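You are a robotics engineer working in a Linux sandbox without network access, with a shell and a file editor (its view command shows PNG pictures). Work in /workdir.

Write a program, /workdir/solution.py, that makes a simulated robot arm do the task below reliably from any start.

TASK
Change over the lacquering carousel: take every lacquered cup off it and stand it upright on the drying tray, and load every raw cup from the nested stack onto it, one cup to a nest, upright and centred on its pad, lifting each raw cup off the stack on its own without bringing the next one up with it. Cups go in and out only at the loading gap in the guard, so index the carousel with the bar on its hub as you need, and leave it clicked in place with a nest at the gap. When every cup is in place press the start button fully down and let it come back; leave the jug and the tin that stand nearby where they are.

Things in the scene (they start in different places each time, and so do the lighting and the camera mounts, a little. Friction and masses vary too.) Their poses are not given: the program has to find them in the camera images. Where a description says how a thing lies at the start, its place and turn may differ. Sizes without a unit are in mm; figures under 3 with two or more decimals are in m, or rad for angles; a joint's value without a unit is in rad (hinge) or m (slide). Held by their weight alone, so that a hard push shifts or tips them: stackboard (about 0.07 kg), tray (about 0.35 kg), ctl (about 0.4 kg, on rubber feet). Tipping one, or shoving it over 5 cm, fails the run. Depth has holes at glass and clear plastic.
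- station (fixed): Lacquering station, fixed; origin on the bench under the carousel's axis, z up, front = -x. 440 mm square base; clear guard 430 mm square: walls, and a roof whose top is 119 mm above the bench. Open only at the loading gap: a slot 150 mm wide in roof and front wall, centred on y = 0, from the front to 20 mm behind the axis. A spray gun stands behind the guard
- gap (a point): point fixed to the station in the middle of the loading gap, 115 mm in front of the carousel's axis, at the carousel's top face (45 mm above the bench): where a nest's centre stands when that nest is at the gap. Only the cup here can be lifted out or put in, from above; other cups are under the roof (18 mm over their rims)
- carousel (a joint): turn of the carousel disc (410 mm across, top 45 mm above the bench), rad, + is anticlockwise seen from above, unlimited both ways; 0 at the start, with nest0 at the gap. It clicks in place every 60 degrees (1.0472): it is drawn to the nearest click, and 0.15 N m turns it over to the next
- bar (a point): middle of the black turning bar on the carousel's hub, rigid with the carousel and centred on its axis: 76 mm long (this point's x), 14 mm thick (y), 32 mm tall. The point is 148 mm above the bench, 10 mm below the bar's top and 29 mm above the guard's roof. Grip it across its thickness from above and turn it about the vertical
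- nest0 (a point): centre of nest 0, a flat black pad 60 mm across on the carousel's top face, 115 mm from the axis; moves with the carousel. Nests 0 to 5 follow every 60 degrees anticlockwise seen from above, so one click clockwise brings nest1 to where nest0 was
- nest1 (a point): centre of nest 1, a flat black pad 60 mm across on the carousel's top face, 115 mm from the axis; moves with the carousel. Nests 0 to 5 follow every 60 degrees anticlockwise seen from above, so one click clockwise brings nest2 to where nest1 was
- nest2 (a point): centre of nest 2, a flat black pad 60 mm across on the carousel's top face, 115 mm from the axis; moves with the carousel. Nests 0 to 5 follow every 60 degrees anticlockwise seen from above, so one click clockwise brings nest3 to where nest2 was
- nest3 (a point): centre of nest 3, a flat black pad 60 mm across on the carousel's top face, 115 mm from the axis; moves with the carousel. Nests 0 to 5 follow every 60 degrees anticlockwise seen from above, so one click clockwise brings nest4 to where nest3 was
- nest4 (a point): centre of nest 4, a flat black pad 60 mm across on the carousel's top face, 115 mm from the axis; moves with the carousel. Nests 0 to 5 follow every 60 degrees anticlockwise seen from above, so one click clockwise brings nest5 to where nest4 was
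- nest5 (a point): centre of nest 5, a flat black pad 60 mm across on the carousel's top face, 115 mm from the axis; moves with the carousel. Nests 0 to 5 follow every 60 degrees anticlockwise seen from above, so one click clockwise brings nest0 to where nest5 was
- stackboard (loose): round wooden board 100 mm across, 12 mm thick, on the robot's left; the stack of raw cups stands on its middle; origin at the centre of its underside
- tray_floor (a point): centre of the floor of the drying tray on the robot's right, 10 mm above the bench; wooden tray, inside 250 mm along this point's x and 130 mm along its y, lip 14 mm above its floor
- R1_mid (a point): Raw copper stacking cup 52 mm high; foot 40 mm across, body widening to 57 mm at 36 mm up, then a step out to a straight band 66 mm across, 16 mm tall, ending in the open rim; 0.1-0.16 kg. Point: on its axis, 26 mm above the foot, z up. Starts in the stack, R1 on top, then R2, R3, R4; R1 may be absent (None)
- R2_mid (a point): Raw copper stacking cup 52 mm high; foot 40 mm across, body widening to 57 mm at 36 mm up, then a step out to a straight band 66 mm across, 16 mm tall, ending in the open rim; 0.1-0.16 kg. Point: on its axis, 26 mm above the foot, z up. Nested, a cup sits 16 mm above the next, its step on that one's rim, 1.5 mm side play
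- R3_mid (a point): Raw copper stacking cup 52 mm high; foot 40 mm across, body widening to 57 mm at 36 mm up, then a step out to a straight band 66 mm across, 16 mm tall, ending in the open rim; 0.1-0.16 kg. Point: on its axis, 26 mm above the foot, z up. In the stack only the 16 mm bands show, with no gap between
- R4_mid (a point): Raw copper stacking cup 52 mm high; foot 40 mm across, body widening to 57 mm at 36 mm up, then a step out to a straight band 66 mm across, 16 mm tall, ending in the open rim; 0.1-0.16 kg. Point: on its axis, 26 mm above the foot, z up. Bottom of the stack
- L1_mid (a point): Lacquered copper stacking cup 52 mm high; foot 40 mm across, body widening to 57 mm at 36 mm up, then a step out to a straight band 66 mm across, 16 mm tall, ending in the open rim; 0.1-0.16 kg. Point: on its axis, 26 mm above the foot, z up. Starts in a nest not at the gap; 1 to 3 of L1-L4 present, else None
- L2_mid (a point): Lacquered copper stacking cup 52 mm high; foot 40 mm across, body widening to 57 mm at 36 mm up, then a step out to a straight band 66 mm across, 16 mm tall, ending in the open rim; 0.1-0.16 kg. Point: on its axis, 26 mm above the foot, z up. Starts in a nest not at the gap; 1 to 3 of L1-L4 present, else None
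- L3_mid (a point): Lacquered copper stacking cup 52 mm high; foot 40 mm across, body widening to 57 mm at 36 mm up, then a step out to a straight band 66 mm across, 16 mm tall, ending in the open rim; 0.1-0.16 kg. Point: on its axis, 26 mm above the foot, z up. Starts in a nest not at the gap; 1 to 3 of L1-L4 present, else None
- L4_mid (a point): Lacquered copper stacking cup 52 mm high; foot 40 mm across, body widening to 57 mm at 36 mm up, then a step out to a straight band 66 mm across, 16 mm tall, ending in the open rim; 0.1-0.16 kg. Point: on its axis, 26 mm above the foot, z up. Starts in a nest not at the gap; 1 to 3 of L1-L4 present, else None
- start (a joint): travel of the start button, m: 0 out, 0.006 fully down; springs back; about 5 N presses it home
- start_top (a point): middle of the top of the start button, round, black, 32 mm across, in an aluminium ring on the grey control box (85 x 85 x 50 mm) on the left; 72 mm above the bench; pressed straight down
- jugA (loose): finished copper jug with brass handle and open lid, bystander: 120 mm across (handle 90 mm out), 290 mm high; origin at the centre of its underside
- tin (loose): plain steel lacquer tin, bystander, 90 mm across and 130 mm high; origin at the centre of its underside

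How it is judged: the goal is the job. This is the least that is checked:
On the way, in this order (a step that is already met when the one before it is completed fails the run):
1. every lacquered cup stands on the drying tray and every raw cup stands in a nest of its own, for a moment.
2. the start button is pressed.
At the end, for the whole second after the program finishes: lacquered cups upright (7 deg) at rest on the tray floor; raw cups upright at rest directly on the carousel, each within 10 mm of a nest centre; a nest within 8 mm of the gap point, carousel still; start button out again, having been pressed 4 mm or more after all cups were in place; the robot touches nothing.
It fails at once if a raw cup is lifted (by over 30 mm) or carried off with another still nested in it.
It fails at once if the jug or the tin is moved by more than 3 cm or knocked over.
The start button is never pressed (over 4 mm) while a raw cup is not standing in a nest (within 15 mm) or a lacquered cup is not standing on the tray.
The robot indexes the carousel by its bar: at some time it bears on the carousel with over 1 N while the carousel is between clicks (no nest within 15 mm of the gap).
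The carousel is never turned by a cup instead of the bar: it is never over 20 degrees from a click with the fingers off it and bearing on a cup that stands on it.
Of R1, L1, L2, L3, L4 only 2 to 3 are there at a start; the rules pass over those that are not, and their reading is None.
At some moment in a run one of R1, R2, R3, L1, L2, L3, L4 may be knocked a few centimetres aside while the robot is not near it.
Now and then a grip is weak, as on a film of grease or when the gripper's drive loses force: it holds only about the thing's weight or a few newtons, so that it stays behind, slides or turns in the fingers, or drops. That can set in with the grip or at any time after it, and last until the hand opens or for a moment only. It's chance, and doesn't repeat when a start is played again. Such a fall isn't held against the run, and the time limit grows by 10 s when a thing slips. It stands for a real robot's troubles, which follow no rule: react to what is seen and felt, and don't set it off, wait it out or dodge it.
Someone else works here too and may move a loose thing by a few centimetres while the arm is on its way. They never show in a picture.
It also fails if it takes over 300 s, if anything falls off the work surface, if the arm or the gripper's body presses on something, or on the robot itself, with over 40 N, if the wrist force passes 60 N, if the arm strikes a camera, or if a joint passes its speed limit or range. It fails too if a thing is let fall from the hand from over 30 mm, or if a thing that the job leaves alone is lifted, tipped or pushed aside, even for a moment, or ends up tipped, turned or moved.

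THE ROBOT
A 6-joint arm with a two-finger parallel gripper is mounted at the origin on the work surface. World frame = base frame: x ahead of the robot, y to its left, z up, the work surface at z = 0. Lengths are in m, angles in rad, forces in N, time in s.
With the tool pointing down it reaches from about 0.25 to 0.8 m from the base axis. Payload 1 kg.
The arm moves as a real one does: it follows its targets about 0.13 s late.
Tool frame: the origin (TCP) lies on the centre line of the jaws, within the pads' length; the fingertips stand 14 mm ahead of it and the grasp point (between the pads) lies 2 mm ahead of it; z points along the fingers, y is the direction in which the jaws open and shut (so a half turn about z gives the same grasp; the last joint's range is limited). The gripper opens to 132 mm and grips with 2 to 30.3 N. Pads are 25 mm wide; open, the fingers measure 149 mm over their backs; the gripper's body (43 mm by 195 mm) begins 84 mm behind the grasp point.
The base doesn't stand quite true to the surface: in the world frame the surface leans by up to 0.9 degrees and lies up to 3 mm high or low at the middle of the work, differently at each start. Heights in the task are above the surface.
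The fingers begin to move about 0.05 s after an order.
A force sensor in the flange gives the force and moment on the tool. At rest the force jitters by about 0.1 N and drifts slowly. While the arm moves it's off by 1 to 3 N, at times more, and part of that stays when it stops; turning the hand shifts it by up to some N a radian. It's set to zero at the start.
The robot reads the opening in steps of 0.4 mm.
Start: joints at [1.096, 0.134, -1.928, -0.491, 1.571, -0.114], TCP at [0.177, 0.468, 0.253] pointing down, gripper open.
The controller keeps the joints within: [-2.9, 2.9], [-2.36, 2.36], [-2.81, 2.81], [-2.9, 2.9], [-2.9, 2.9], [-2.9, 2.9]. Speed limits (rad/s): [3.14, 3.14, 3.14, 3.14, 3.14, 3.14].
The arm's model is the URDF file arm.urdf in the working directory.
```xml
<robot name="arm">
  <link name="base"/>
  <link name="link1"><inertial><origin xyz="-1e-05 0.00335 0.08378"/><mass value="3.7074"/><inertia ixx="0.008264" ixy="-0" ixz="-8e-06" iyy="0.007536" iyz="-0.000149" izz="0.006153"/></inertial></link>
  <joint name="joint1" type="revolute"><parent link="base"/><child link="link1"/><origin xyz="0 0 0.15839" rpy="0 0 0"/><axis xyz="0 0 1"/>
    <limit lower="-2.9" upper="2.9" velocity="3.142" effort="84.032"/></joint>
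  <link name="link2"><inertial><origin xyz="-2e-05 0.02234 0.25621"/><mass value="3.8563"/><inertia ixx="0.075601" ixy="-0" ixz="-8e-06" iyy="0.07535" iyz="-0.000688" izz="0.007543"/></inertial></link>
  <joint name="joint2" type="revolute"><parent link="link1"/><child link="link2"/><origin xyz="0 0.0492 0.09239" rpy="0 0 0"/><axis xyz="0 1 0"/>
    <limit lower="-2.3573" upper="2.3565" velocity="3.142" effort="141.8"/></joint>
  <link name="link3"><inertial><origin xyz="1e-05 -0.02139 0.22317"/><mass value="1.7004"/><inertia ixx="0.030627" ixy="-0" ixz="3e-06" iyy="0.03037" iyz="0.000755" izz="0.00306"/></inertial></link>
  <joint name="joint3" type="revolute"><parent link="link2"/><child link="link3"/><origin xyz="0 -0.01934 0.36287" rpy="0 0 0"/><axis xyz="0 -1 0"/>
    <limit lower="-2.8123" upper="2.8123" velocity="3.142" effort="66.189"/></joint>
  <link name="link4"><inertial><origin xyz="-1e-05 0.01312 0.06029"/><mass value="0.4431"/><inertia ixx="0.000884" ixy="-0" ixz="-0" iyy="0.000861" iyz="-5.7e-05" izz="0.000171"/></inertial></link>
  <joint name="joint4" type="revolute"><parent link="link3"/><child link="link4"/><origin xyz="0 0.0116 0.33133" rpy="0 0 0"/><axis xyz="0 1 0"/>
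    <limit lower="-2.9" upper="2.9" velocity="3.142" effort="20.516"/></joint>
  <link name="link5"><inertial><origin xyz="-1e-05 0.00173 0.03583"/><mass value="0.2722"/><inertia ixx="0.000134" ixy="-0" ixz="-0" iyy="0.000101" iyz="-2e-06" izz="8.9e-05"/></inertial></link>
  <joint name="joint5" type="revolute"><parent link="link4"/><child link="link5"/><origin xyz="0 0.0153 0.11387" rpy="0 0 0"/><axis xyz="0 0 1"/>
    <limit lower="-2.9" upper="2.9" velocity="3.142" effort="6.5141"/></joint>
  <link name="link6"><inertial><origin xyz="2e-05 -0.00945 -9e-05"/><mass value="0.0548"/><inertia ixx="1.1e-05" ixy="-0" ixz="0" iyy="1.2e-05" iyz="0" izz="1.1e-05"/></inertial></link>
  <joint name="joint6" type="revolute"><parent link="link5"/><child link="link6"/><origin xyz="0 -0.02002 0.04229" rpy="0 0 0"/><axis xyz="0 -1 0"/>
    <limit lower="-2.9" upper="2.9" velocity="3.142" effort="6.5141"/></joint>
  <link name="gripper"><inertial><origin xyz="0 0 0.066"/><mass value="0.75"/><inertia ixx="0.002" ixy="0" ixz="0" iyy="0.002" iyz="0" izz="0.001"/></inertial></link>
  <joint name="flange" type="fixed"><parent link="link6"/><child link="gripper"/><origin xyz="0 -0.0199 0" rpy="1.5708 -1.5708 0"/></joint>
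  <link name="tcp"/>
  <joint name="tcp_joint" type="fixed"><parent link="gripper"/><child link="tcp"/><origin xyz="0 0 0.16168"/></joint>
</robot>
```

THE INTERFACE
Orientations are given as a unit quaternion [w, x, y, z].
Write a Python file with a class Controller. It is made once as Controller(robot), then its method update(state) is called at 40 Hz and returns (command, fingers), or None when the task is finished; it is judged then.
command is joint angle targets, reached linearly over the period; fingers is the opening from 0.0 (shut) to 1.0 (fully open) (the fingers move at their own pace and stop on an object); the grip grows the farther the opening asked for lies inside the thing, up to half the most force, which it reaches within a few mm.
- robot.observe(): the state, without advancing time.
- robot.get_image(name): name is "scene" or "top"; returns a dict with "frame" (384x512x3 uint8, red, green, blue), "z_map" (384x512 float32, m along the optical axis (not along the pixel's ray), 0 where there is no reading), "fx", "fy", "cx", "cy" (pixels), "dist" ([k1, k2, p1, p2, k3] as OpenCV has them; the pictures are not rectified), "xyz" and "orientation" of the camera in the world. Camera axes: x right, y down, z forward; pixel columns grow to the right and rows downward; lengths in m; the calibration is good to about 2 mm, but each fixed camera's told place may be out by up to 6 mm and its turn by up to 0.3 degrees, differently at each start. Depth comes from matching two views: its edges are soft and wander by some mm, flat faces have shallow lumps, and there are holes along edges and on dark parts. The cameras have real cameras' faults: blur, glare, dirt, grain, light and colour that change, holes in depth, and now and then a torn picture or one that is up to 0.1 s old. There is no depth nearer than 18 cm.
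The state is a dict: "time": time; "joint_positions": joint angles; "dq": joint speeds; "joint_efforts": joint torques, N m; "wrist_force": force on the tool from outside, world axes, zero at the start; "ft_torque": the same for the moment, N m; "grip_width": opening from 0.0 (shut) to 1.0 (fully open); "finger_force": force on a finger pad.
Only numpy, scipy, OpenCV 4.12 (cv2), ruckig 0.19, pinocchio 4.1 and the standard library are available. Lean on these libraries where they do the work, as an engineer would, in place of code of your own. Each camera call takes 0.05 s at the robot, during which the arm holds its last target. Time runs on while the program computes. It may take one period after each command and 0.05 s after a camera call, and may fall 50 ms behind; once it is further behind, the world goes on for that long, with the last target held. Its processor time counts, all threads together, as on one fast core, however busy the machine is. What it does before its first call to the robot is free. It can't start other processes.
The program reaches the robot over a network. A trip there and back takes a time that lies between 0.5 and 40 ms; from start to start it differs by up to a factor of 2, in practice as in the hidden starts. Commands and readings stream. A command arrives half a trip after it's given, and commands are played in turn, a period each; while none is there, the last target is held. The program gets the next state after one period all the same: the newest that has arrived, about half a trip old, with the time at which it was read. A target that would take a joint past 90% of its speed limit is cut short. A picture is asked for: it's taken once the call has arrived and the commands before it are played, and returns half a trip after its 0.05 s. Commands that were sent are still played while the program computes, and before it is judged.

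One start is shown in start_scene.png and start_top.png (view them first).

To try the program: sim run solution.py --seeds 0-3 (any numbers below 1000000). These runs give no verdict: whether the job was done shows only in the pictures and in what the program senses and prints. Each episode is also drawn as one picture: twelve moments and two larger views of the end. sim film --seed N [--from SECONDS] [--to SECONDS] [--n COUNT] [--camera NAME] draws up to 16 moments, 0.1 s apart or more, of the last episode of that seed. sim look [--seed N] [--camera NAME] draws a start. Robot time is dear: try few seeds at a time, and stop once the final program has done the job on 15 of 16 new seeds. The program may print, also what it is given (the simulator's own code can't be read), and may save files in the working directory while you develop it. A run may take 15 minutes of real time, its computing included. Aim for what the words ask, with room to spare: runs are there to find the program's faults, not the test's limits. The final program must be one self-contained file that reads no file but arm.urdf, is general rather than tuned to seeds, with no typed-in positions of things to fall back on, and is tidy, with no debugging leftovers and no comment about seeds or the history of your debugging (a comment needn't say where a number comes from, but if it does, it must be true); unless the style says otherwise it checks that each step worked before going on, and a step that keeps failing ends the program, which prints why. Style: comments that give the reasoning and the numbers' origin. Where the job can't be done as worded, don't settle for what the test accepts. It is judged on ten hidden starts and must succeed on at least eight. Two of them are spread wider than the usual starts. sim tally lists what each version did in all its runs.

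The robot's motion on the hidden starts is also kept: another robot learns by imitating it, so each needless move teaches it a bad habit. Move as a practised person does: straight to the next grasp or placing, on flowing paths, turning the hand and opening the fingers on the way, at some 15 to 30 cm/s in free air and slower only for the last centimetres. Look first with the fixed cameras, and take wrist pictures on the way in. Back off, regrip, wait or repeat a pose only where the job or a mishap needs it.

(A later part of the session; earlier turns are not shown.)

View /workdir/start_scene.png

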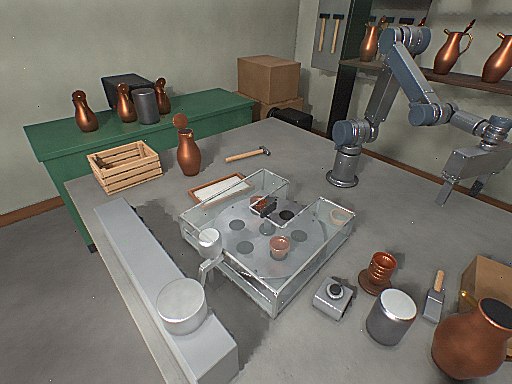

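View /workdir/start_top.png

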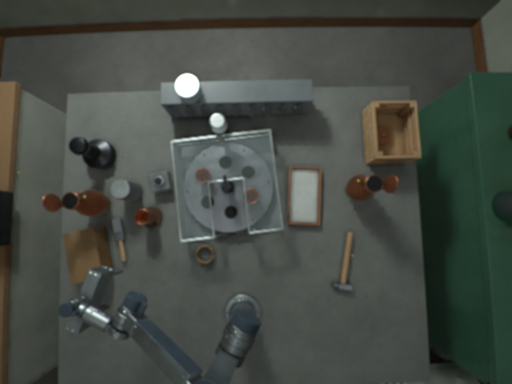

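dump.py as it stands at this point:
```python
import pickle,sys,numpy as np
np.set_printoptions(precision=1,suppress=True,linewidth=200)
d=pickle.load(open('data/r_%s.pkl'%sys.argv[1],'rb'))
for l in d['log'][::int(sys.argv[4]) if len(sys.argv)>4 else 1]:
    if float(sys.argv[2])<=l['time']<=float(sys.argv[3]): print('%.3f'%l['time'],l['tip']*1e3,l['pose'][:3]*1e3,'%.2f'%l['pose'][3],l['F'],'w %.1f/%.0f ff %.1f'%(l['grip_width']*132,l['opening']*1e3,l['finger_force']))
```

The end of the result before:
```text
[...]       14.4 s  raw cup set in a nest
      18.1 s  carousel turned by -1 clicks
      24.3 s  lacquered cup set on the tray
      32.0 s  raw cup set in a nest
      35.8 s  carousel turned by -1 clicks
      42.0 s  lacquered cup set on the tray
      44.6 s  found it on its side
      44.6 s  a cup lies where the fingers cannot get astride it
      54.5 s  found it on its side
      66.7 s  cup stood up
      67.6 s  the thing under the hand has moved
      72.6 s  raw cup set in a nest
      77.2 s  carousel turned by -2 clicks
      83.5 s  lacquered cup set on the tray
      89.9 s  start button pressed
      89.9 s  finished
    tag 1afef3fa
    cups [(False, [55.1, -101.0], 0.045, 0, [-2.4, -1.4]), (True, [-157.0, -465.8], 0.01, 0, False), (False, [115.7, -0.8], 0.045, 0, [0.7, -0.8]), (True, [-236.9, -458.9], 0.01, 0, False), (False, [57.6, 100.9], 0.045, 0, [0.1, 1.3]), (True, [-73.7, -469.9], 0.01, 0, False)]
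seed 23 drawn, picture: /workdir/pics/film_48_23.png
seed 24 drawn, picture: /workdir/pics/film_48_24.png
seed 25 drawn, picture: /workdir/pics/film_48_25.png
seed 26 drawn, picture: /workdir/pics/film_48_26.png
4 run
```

```bash
cd /workdir && export OMP_NUM_THREADS=1; python3 - <<'E'
import pickle,glob,numpy as np
d=pickle.load(open('data/r_189a23c3.pkl','rb')); L=d['log']; print(d['texts'])
idx=[i for i,l in enumerate(L) if l['hang'] is not None and l['finger_force']<11]
for l in L[idx[0]-3:idx[-1]+6]: print('%.2f'%l['time'],(l['tip']*1e3).round(),'w %.1f ff %.1f'%(l['grip_width']*132,l['finger_force']),l['F'].round(1),l['hang'])
E
python3 dump.py 19f4212a 11.2 12.8 2;python3 dump.py 19f4212a 22.4 23.8 2; python3 dump.py 19f4212a 32 35 4; sim film --seed 25 --from 10 --to 41 --n 16
```

```text
[(0.3333, '4 raw cups, 2 lacquered'), (6.85, 'raw cup set in a nest'), (10.5, 'carousel turned by 1 clicks'), (16.475, 'lacquered cup set on the tray'), (24.9083, 'raw cup set in a nest'), (29.4083, 'carousel turned by -2 clicks'), (36.4167, 'raw cup set in a nest'), (40.1417, 'carousel turned by -1 clicks'), (46.8417, 'lacquered cup set on the tray'), (55.225, 'raw cup set in a nest'), (57.625, 'the thing under the hand has moved'), (58.5167, 'the thing under the hand has moved'), (60.8583, 'button: 12.9 N at 66.4'), (61.5333, 'finished')]
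42.66 [-153.  -13.   77.] w 63.5 ff 15.1 [0.6 2.2 0.6] 0.032
42.68 [-153.  -13.   77.] w 63.5 ff 15.1 [0.4 2.1 0.6] 0.032
42.71 [-153.  -13.   77.] w 62.7 ff 16.4 [0.2 2.7 0.8] 0.032
42.73 [-153.  -13.   77.] w 62.7 ff 6.4 [0.5 2.3 0.4] 0.032
42.76 [-153.  -13.   77.] w 62.7 ff 3.4 [0.3 2.1 0.3] 0.032
42.78 [-153.  -13.   77.] w 62.7 ff 2.7 [1.1 2.3 1. ] 0.032
42.81 [-153.  -13.   77.] w 62.7 ff 2.5 [1.4 2.1 0.4] 0.032
42.83 [-153.  -13.   77.] w 62.7 ff 2.4 [ 1.3  2.8 -0.1] 0.032
42.86 [-154.  -13.   77.] w 63.1 ff 2.4 [ 0.6  2.1 -0. ] 0.032
42.88 [-154.  -13.   78.] w 63.1 ff 2.4 [0.8 2.5 0.1] 0.032
42.91 [-154.  -13.   78.] w 63.1 ff 2.4 [0.8 2.5 0.2] 0.032
42.93 [-155.  -13.   79.] w 63.1 ff 2.4 [0.7 2.3 0. ] 0.032
42.96 [-155.  -13.   80.] w 63.1 ff 2.4 [0.4 1.9 0.1] 0.032
42.98 [-155.  -13.   81.] w 62.7 ff 2.4 [ 0.5  1.9 -0.1] 0.032
43.01 [-155.  -13.   82.] w 62.7 ff 2.4 [0.1 2.5 0.3] 0.032
43.03 [-155.  -13.   83.] w 62.7 ff 2.4 [0.1 2.2 0.3] 0.032
43.06 [-155.  -13.   83.] w 62.7 ff 2.4 [ 0.2  2.4 -0.2] 0.032
43.08 [-155.  -13.   83.] w 62.7 ff 2.4 [ 0.2  2.2 -0.1] 0.032
43.11 [-154.  -13.   83.] w 62.7 ff 2.4 [-0.1  2.2 -0. ] 0.032
43.13 [-154.  -13.   84.] w 62.7 ff 2.4 [-0.5  2.2 -1.3] 0.032
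43.16 [-153.  -13.   84.] w 62.7 ff 2.4 [-0.7  1.9 -0.9] 0.032
43.18 [-152.  -12.   85.] w 62.7 ff 2.4 [-0.4  2.4 -0.5] 0.032
43.21 [-150.  -12.   85.] w 62.7 ff 2.4 [-0.8  2.   0.2] 0.032
43.23 [-148.  -11.   86.] w 62.7 ff 2.4 [-0.7  2.3  0.4] 0.032
43.26 [-146.  -11.   86.] w 62.7 ff 2.4 [-0.5  1.9  0.6] 0.032
43.28 [-143.  -10.   87.] w 62.7 ff 15.2 [-0.9  1.4  1. ] 0.032
43.31 [-141.   -9.   87.] w 62.7 ff 15.1 [ 0.   2.7 -0.6] 0.032
43.33 [-138.   -8.   87.] w 62.7 ff 15.1 [-0.5  2.1 -0.9] 0.032
43.36 [-135.   -7.   87.] w 62.7 ff 15.2 [-2.4  1.1  4.2] 0.032
43.38 [-132.   -6.   87.] w 62.7 ff 15.2 [-2.1  1.   3.8] 0.032
11.242 [-215.5  359.3   74.8] [-217.4  359.8   53.8] -1.31 [0.3 0.4 1. ] w 82.1/82 ff 0.0
11.292 [-215.9  359.2   68.1] [-217.4  359.8   47.6] -1.31 [0.1 0.8 0.3] w 82.1/82 ff 0.0
11.342 [-216.4  359.    61.4] [-217.4  359.8   42.2] -1.31 [0.1 0.9 1.1] w 82.1/82 ff 0.0
11.392 [-217.2  358.7   54.6] [-217.4  359.8   38.1] -1.31 [0.9 0.9 0.5] w 82.1/82 ff 0.0
11.442 [-218.1  358.3   48. ] [-217.4  359.8   35.4] -1.31 [-0.   0.   0.6] w 82.1/82 ff 0.0
11.492 [-218.7  358.1   42.2] [-217.4  359.8   33.8] -1.31 [-0.   0.4  0.9] w 82.1/82 ff 0.0
11.542 [-218.9  358.    37.9] [-217.4  359.8   32.5] -1.31 [0.  0.3 1. ] w 82.1/82 ff 0.0
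11.592 [-218.6  358.2   35.1] [-217.4  359.8   30.9] -1.31 [0.5 0.8 0.6] w 82.1/82 ff 0.0
11.642 [-218.1  358.4   33.5] [-217.4  359.8   28.9] -1.31 [0.2 0.9 0.9] w 82.1/82 ff 0.0
11.692 [-217.7  358.8   32.4] [-217.4  359.8   27. ] -1.31 [0.3 0.5 0.7] w 82.1/82 ff 0.0
11.742 [-217.3  359.2   31.2] [-217.4  359.8   25.4] -1.31 [0.9 0.2 1.3] w 82.1/82 ff 0.0
11.792 [-217.2  359.4   29.6] [-217.4  359.8   24.4] -1.31 [-0.3  0.6  1.4] w 82.1/82 ff 0.0
11.842 [-217.2  359.6   27.7] [-217.4  359.8   24. ] -1.31 [0.2 1.  0.8] w 82.1/82 ff 0.0
11.892 [-217.4  359.6   25.9] [-217.4  359.8   23.9] -1.31 [0.3 0.5 0.4] w 82.1/82 ff 0.0
11.942 [-217.6  359.6   24.6] [-217.4  359.8   23.9] -1.31 [0.3 0.7 0.1] w 82.1/55 ff 0.0
11.992 [-217.6  359.6   24. ] [-217.4  359.8   23.9] -1.31 [-0.   0.7  0.7] w 80.9/55 ff 0.0
12.042 [-217.6  359.7   23.9] [-217.4  359.8   23.9] -1.31 [-0.3  0.4  0.4] w 73.8/55 ff 0.0
12.092 [-217.5  359.8   24. ] [-217.4  359.8   23.9] -1.31 [0.5 0.4 0.2] w 63.5/55 ff 0.5
12.142 [-217.2  359.9   24.1] [-217.4  359.8   23.9] -1.31 [0.6 0.1 0.5] w 57.9/55 ff 0.4
12.192 [-217.1  359.9   24.2] [-217.4  359.8   23.9] -1.31 [0.6 0.3 0.4] w 55.9/55 ff 0.3
12.242 [-217.1  359.9   24.2] [-217.4  359.8   23.9] -1.31 [0.8 0.3 0.5] w 55.5/55 ff 0.3
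12.292 [-217.1  359.9   24.2] [-217.4  359.8   23.9] -1.31 [0.4 0.1 0.5] w 55.1/55 ff 0.3
12.342 [-217.1  359.9   24.2] [-217.4  359.8   23.9] -1.31 [0.5 0.2 0.2] w 55.1/55 ff 0.4
12.392 [-217.1  359.9   24.2] [-217.4  359.8   23.9] -1.31 [0.7 0.2 0.5] w 55.1/55 ff 0.3
12.442 [-217.1  359.9   24.2] [-217.4  359.8   23.9] -1.31 [0.8 0.2 0.7] w 55.1/55 ff 0.3
12.492 [-217.1  359.9   24.2] [-217.4  359.8   23.9] -1.31 [0.7 0.1 0.4] w 55.1/55 ff 0.3
12.542 [-217.1  359.9   24.2] [-217.4  359.8   23.9] -1.31 [0.8 0.1 0.3] w 55.1/90 ff 0.3
12.592 [-217.1  359.9   24.2] [-217.4  359.8   23.9] -1.31 [ 0.5 -0.1  0.3] w 55.1/90 ff 0.3
12.642 [-217.2  360.    24.2] [-217.4  359.8   23.9] -1.31 [0.  0.4 0.2] w 59.1/90 ff 0.0
12.692 [-217.2  360.    24.2] [-217.4  359.8   23.9] -1.31 [-0.   0.5  0. ] w 68.2/90 ff 0.0
12.742 [-217.2  360.    24.2] [-217.4  359.8   24.3] -1.31 [-0.1  0.5  0.2] w 79.3/90 ff 0.0
12.792 [-217.2  360.    24.2] [-217.4  359.8   25.5] -1.31 [0.3 0.6 0.5] w 86.5/90 ff 0.0
22.442 [-220.2  358.7   55.1] [-220.7  358.8   38.1] -1.31 [0.5 0.8 0.1] w 82.1/82 ff 0.0
22.492 [-221.2  358.4   48.5] [-220.7  358.8   35.4] -1.31 [-0.3  1.2 -0.1] w 82.1/82 ff 0.0
22.542 [-221.7  358.1   42.8] [-220.7  358.8   33.8] -1.31 [-0.1  0.6  1.3] w 82.1/82 ff 0.0
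22.592 [-221.9  358.1   38.4] [-220.7  358.8   32.5] -1.31 [-0.3  0.9  0.9] w 82.1/82 ff 0.0
22.642 [-221.8  358.1   35.5] [-220.7  358.8   30.9] -1.31 [-0.3  0.3  0.7] w 82.1/82 ff 0.0
22.692 [-221.4  358.3   33.7] [-220.7  358.8   28.9] -1.31 [-0.1  0.2  0.8] w 82.1/82 ff 0.0
22.742 [-221.   358.5   32.6] [-220.7  358.8   27. ] -1.31 [0.1 0.3 1. ] w 82.1/82 ff 0.0
22.792 [-220.6  358.6   31.4] [-220.7  358.8   25.4] -1.31 [0.2 0.6 1. ] w 82.1/82 ff 0.0
22.842 [-220.4  358.7   29.7] [-220.7  358.8   24.4] -1.31 [0.1 0.7 1. ] w 82.1/82 ff 0.0
22.892 [-220.4  358.7   27.8] [-220.7  358.8   24. ] -1.31 [0.4 0.5 0.5] w 82.1/82 ff 0.0
22.942 [-220.6  358.6   26. ] [-220.7  358.8   23.9] -1.31 [0.4 0.8 0.3] w 82.1/82 ff 0.0
22.992 [-220.7  358.6   24.8] [-220.7  358.8   23.9] -1.31 [0.2 0.8 0.3] w 82.1/55 ff 0.0
23.042 [-220.8  358.6   24.1] [-220.7  358.8   23.9] -1.31 [0.  1.2 0.3] w 80.9/55 ff 0.0
23.092 [-220.7  358.6   23.9] [-220.7  358.8   23.9] -1.31 [0.4 0.8 0.5] w 73.8/55 ff 0.0
23.142 [-220.6  358.6   24. ] [-220.7  358.8   23.9] -1.31 [0.  0.9 0.4] w 63.5/55 ff 0.0
23.192 [-220.5  358.7   24.1] [-220.7  358.8   23.9] -1.31 [0.7 0.3 0.2] w 57.9/55 ff 0.3
23.242 [-220.4  358.7   24.2] [-220.7  358.8   23.9] -1.31 [0.9 0.3 0.4] w 55.9/55 ff 0.3
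23.292 [-220.3  358.7   24.2] [-220.7  358.8   23.9] -1.31 [0.8 0.4 0.9] w 55.5/55 ff 0.3
23.342 [-220.4  358.7   24.2] [-220.7  358.8   23.9] -1.31 [1.  0.3 1. ] w 55.1/55 ff 0.3
23.392 [-220.4  358.7   24.2] [-220.7  358.8   23.9] -1.31 [0.7 0.1 0.8] w 55.1/55 ff 0.3
23.442 [-220.3  358.7   24.2] [-220.7  358.8   23.9] -1.31 [1.  0.6 0.9] w 55.1/55 ff 0.3
23.492 [-220.3  358.7   24.2] [-220.7  358.8   23.9] -1.31 [1.1 0.2 0.8] w 55.1/55 ff 0.3
23.542 [-220.3  358.7   24.2] [-220.7  358.8   23.9] -1.31 [0.9 0.6 0.6] w 55.1/55 ff 0.3
23.592 [-220.3  358.7   24.2] [-220.7  358.8   23.9] -1.31 [1.  0.2 0.9] w 55.1/55 ff 0.3
23.642 [-220.4  358.8   24.2] [-220.7  358.8   23.9] -1.31 [0.5 0.2 0.8] w 55.1/90 ff 0.3
23.692 [-220.5  358.9   24.2] [-220.7  358.8   23.9] -1.31 [-0.   0.8  0.4] w 55.9/90 ff 0.0
23.742 [-220.6  359.    24.2] [-220.7  358.8   23.9] -1.31 [0.  0.7 0.5] w 63.1/90 ff 0.0
23.792 [-220.7  359.1   24.2] [-220.7  358.8   24. ] -1.31 [-0.1  0.4  0.3] w 73.8/90 ff 0.0
32.017 [-218.6  377.5  172.8] [-220.9  376.7  150.2] -1.83 [0.9 0.3 0.7] w 82.1/82 ff 0.0
32.117 [-218.6  377.5  159.9] [-220.9  376.7  137.3] -1.83 [ 0.3 -0.3  1. ] w 82.1/82 ff 0.0
32.217 [-218.5  377.5  146.9] [-220.9  376.7  124.5] -1.83 [0.5 0.3 1.1] w 82.1/82 ff 0.0
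32.317 [-218.5  377.5  134. ] [-220.9  376.7  111.6] -1.83 [ 0.8 -0.   0.8] w 82.1/82 ff 0.0
32.417 [-219.1  377.2  120.6] [-220.9  376.7   98.8] -1.83 [0.2 0.2 0.6] w 82.1/82 ff 0.0
32.517 [-220.5  376.5  106.7] [-220.9  376.7   85.9] -1.83 [0.3 0.5 1.3] w 82.1/82 ff 0.0
32.617 [-220.9  376.2   93.4] [-220.9  376.7   73.1] -1.83 [-0.6  0.5  1.2] w 82.1/82 ff 0.0
32.717 [-220.8  376.3   80.7] [-220.9  376.7   60.2] -1.83 [ 0.6 -0.   0.8] w 82.1/82 ff 0.0
32.817 [-220.7  376.3   67.9] [-220.9  376.7   47.6] -1.83 [0.7 0.5 1.4] w 82.1/82 ff 0.0
32.917 [-220.7  376.3   55.1] [-220.9  376.7   38.1] -1.83 [0.1 0.2 1. ] w 82.1/82 ff 0.0
33.017 [-220.9  376.2   43.4] [-220.9  376.7   33.8] -1.83 [ 0.3  0.4 -0.1] w 82.1/82 ff 0.0
33.117 [-221.   376.1   35.9] [-220.9  376.7   30.9] -1.83 [0.2 0.5 0.5] w 82.1/82 ff 0.0
33.217 [-220.7  376.3   32.9] [-220.9  376.7   27. ] -1.83 [0.  0.5 0.9] w 82.1/82 ff 0.0
33.317 [-220.4  376.5   29.9] [-220.9  376.7   24.4] -1.83 [0.1 0.6 0.7] w 82.1/82 ff 0.0
33.417 [-220.7  376.7   26.1] [-220.9  376.7   23.9] -1.83 [0.3 0.5 0.6] w 82.1/82 ff 0.0
33.517 [-221.   376.6   24.1] [-220.9  376.7   23.9] -1.83 [0.2 0.1 0.6] w 80.9/55 ff 0.0
33.617 [-220.8  376.6   24.1] [-220.9  376.7   23.9] -1.83 [ 3.3 -3.3  1.6] w 63.5/55 ff 3.7
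33.717 [-220.9  376.8   24.2] [-220.9  376.7   24.7] -1.83 [-0.1 -0.1  1.2] w 63.1/55 ff 15.1
33.817 [-220.9  376.8   24.2] [-220.9  376.7   30.4] -1.83 [-0.1 -0.   1.1] w 63.1/55 ff 15.1
33.917 [-220.8  376.9   25. ] [-220.9  376.7   43.7] -1.83 [-0.1 -0.4 -2.2] w 63.1/55 ff 15.1
34.017 [-220.6  377.    33.7] [-220.9  376.7   62.4] -1.83 [ 1.3 -1.1 -2.2] w 63.1/55 ff 15.1
34.117 [-220.5  377.    49.8] [-220.9  376.7   82.2] -1.83 [-0.1  0.7 -1.6] w 63.1/55 ff 15.1
34.217 [-220.1  377.2   69.7] [-220.9  376.7  102.1] -1.83 [ 0.5 -0.3 -1.5] w 63.1/55 ff 15.1
34.317 [-219.9  377.4   90.2] [-220.9  376.7  121.9] -1.83 [ 1.  -0.6 -0.7] w 63.1/55 ff 15.1
34.417 [-219.7  377.5  110.4] [-220.9  376.7  141.8] -1.83 [ 0.1  0.  -1. ] w 63.1/55 ff 15.1
34.517 [-219.6  377.6  130.4] [-220.9  376.7  161.7] -1.83 [ 0.6  0.7 -0.9] w 63.1/55 ff 15.1
34.617 [-220.1  377.3  150. ] [-220.9  376.7  181.5] -1.83 [ 0.7  0.9 -1.1] w 63.1/55 ff 15.1
34.717 [-221.9  376.4  168.3] [-220.9  376.7  199.2] -1.83 [-0.5  0.4 -0.4] w 63.1/55 ff 15.1
34.817 [-222.   376.3  187.3] [-221.   376.7  210.6] -1.83 [-0.1  0.5 -0.1] w 63.1/55 ff 15.1
34.917 [-221.5  376.6  203.3] [-222.   376.7  214.7] -1.83 [ 0.2  0.7 -0.4] w 63.1/55 ff 15.1
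picture: /workdir/pics/part_1_25.png
```

View /workdir/pics/part_1_25.png

```bash
cd /workdir && export OMP_NUM_THREADS=1; python3 looks.py 19f4212a 7.0 30; cat looks.py replay.py
```

View /workdir/pics/l.png

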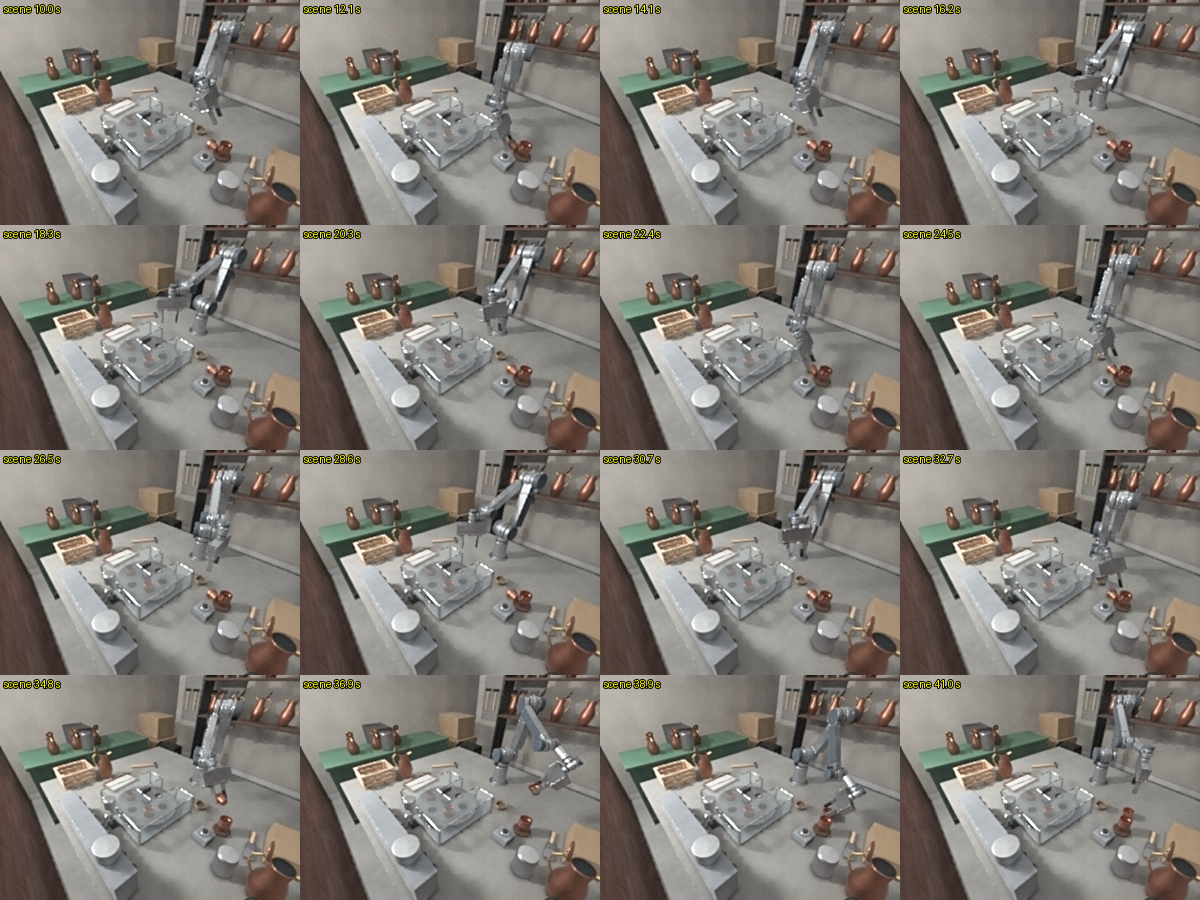

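```text
7.4 ['top', 'scene'] before: 3 [-219.5  437.9] ['L[  57.9 -101.1]', 'L[57.5 97.9]']
17.0 ['top', 'scene'] before: 3 [-220.3  438.1] ['L[  57.7 -101.1]', 'L[57.7 98. ]']
17.5 ['top', 'scene'] before: 3 [-219.9  438.7] ['L[  57.8 -101.3]', 'L[57.5 98.3]']
18.0 ['top', 'scene'] before: 3 [-219.5  438.2] ['L[  57.6 -101.2]', 'L[57.6 98. ]']
18.4 ['top', 'scene'] before: 3 [-219.8  438.8] ['L[  57.9 -100.9]', 'L[57.5 98.1]']
28.1 ['top', 'scene'] before: 3 [-219.9  438.6] ['L[  57.4 -100.9]', 'L[57.7 98. ]']
28.4 ['top', 'scene'] before: 3 [-219.5  437.9] ['L[  57.7 -101.1]', 'L[57.8 98.1]']
28.9 ['top', 'scene'] before: 3 [-220.3  437.9] ['L[  57.7 -101.1]', 'L[57.7 97.9]']
from ld import ld
import pickle,sys,numpy as np,cv2
np.set_printoptions(precision=1,suppress=True,linewidth=200)
d=ld(sys.argv[1]); T=[]
t0,t1=float(sys.argv[2]),float(sys.argv[3])
for end,n,hang,sc in d['looks']:
    ims=d['images'][end-n:end]; t=ims[0][2]['time']
    if t0<=t<=t1:
        print('%.1f'%t,[i[0] for i in ims],'before:',sc['stacked'],sc['stack']*1e3,[('L' if c['lacquered'] else 'R')+str(c['xy']*1e3)+'m'*c['misses'] for c in sc['cups']])
        for nme,im,st in ims:
            f=im['frame'][...,::-1]; f=f[120:270,120:380] if nme=='top' else f[150:300,150:410]
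            f=cv2.resize(f,None,fx=2.3,fy=2.3,interpolation=cv2.INTER_CUBIC); cv2.putText(f,'%.1f'%t,(5,20),0,.7,(0,255,255),2); T.append(f)
T=T[:15]; T+=[T[0]*0]*(-len(T)%3); cv2.imwrite('pics/l.png',np.vstack([np.hstack(T[i:i+3]) for i in range(0,len(T),3)]))
from ld import ld
import pickle,glob,numpy as np,copy,io,contextlib, solution as S
from solution import *
np.set_printoptions(precision=1,suppress=True,linewidth=220)
class R:
    def __init__(s,ims): s.ims=ims; s.k=0
    def observe(s): return s.ims[max(0,s.k-1)][2]
    def get_image(s,n):
        s.k+=1; assert s.ims[s.k-1][0]==n; return s.ims[s.k-1][1]
def replay(tag):
    d=ld(tag); r=R(d['images']); c=S.Controller(r)
    with contextlib.redirect_stdout(io.StringIO()): c.set_up()
    yield 0,c,c.scene.first_views,d
    for end,n,hang,sc in d['looks']:
        r.k=end-n; c.hand.hang=hang; v=c.look(*[i[0] for i in d['images'][end-n:end]])
        for k in('stack','board','stacked','turned','button'): setattr(c.scene,k,sc[k])
        c.scene.tray=Match(**sc['tray']); c.scene.cups=[Cup(**x) for x in sc['cups']]
        yield r.observe()['time'],c,v,d
TAGS=[f[7:-4] for f in sorted(glob.glob('data/r_*.pkl'))]
```

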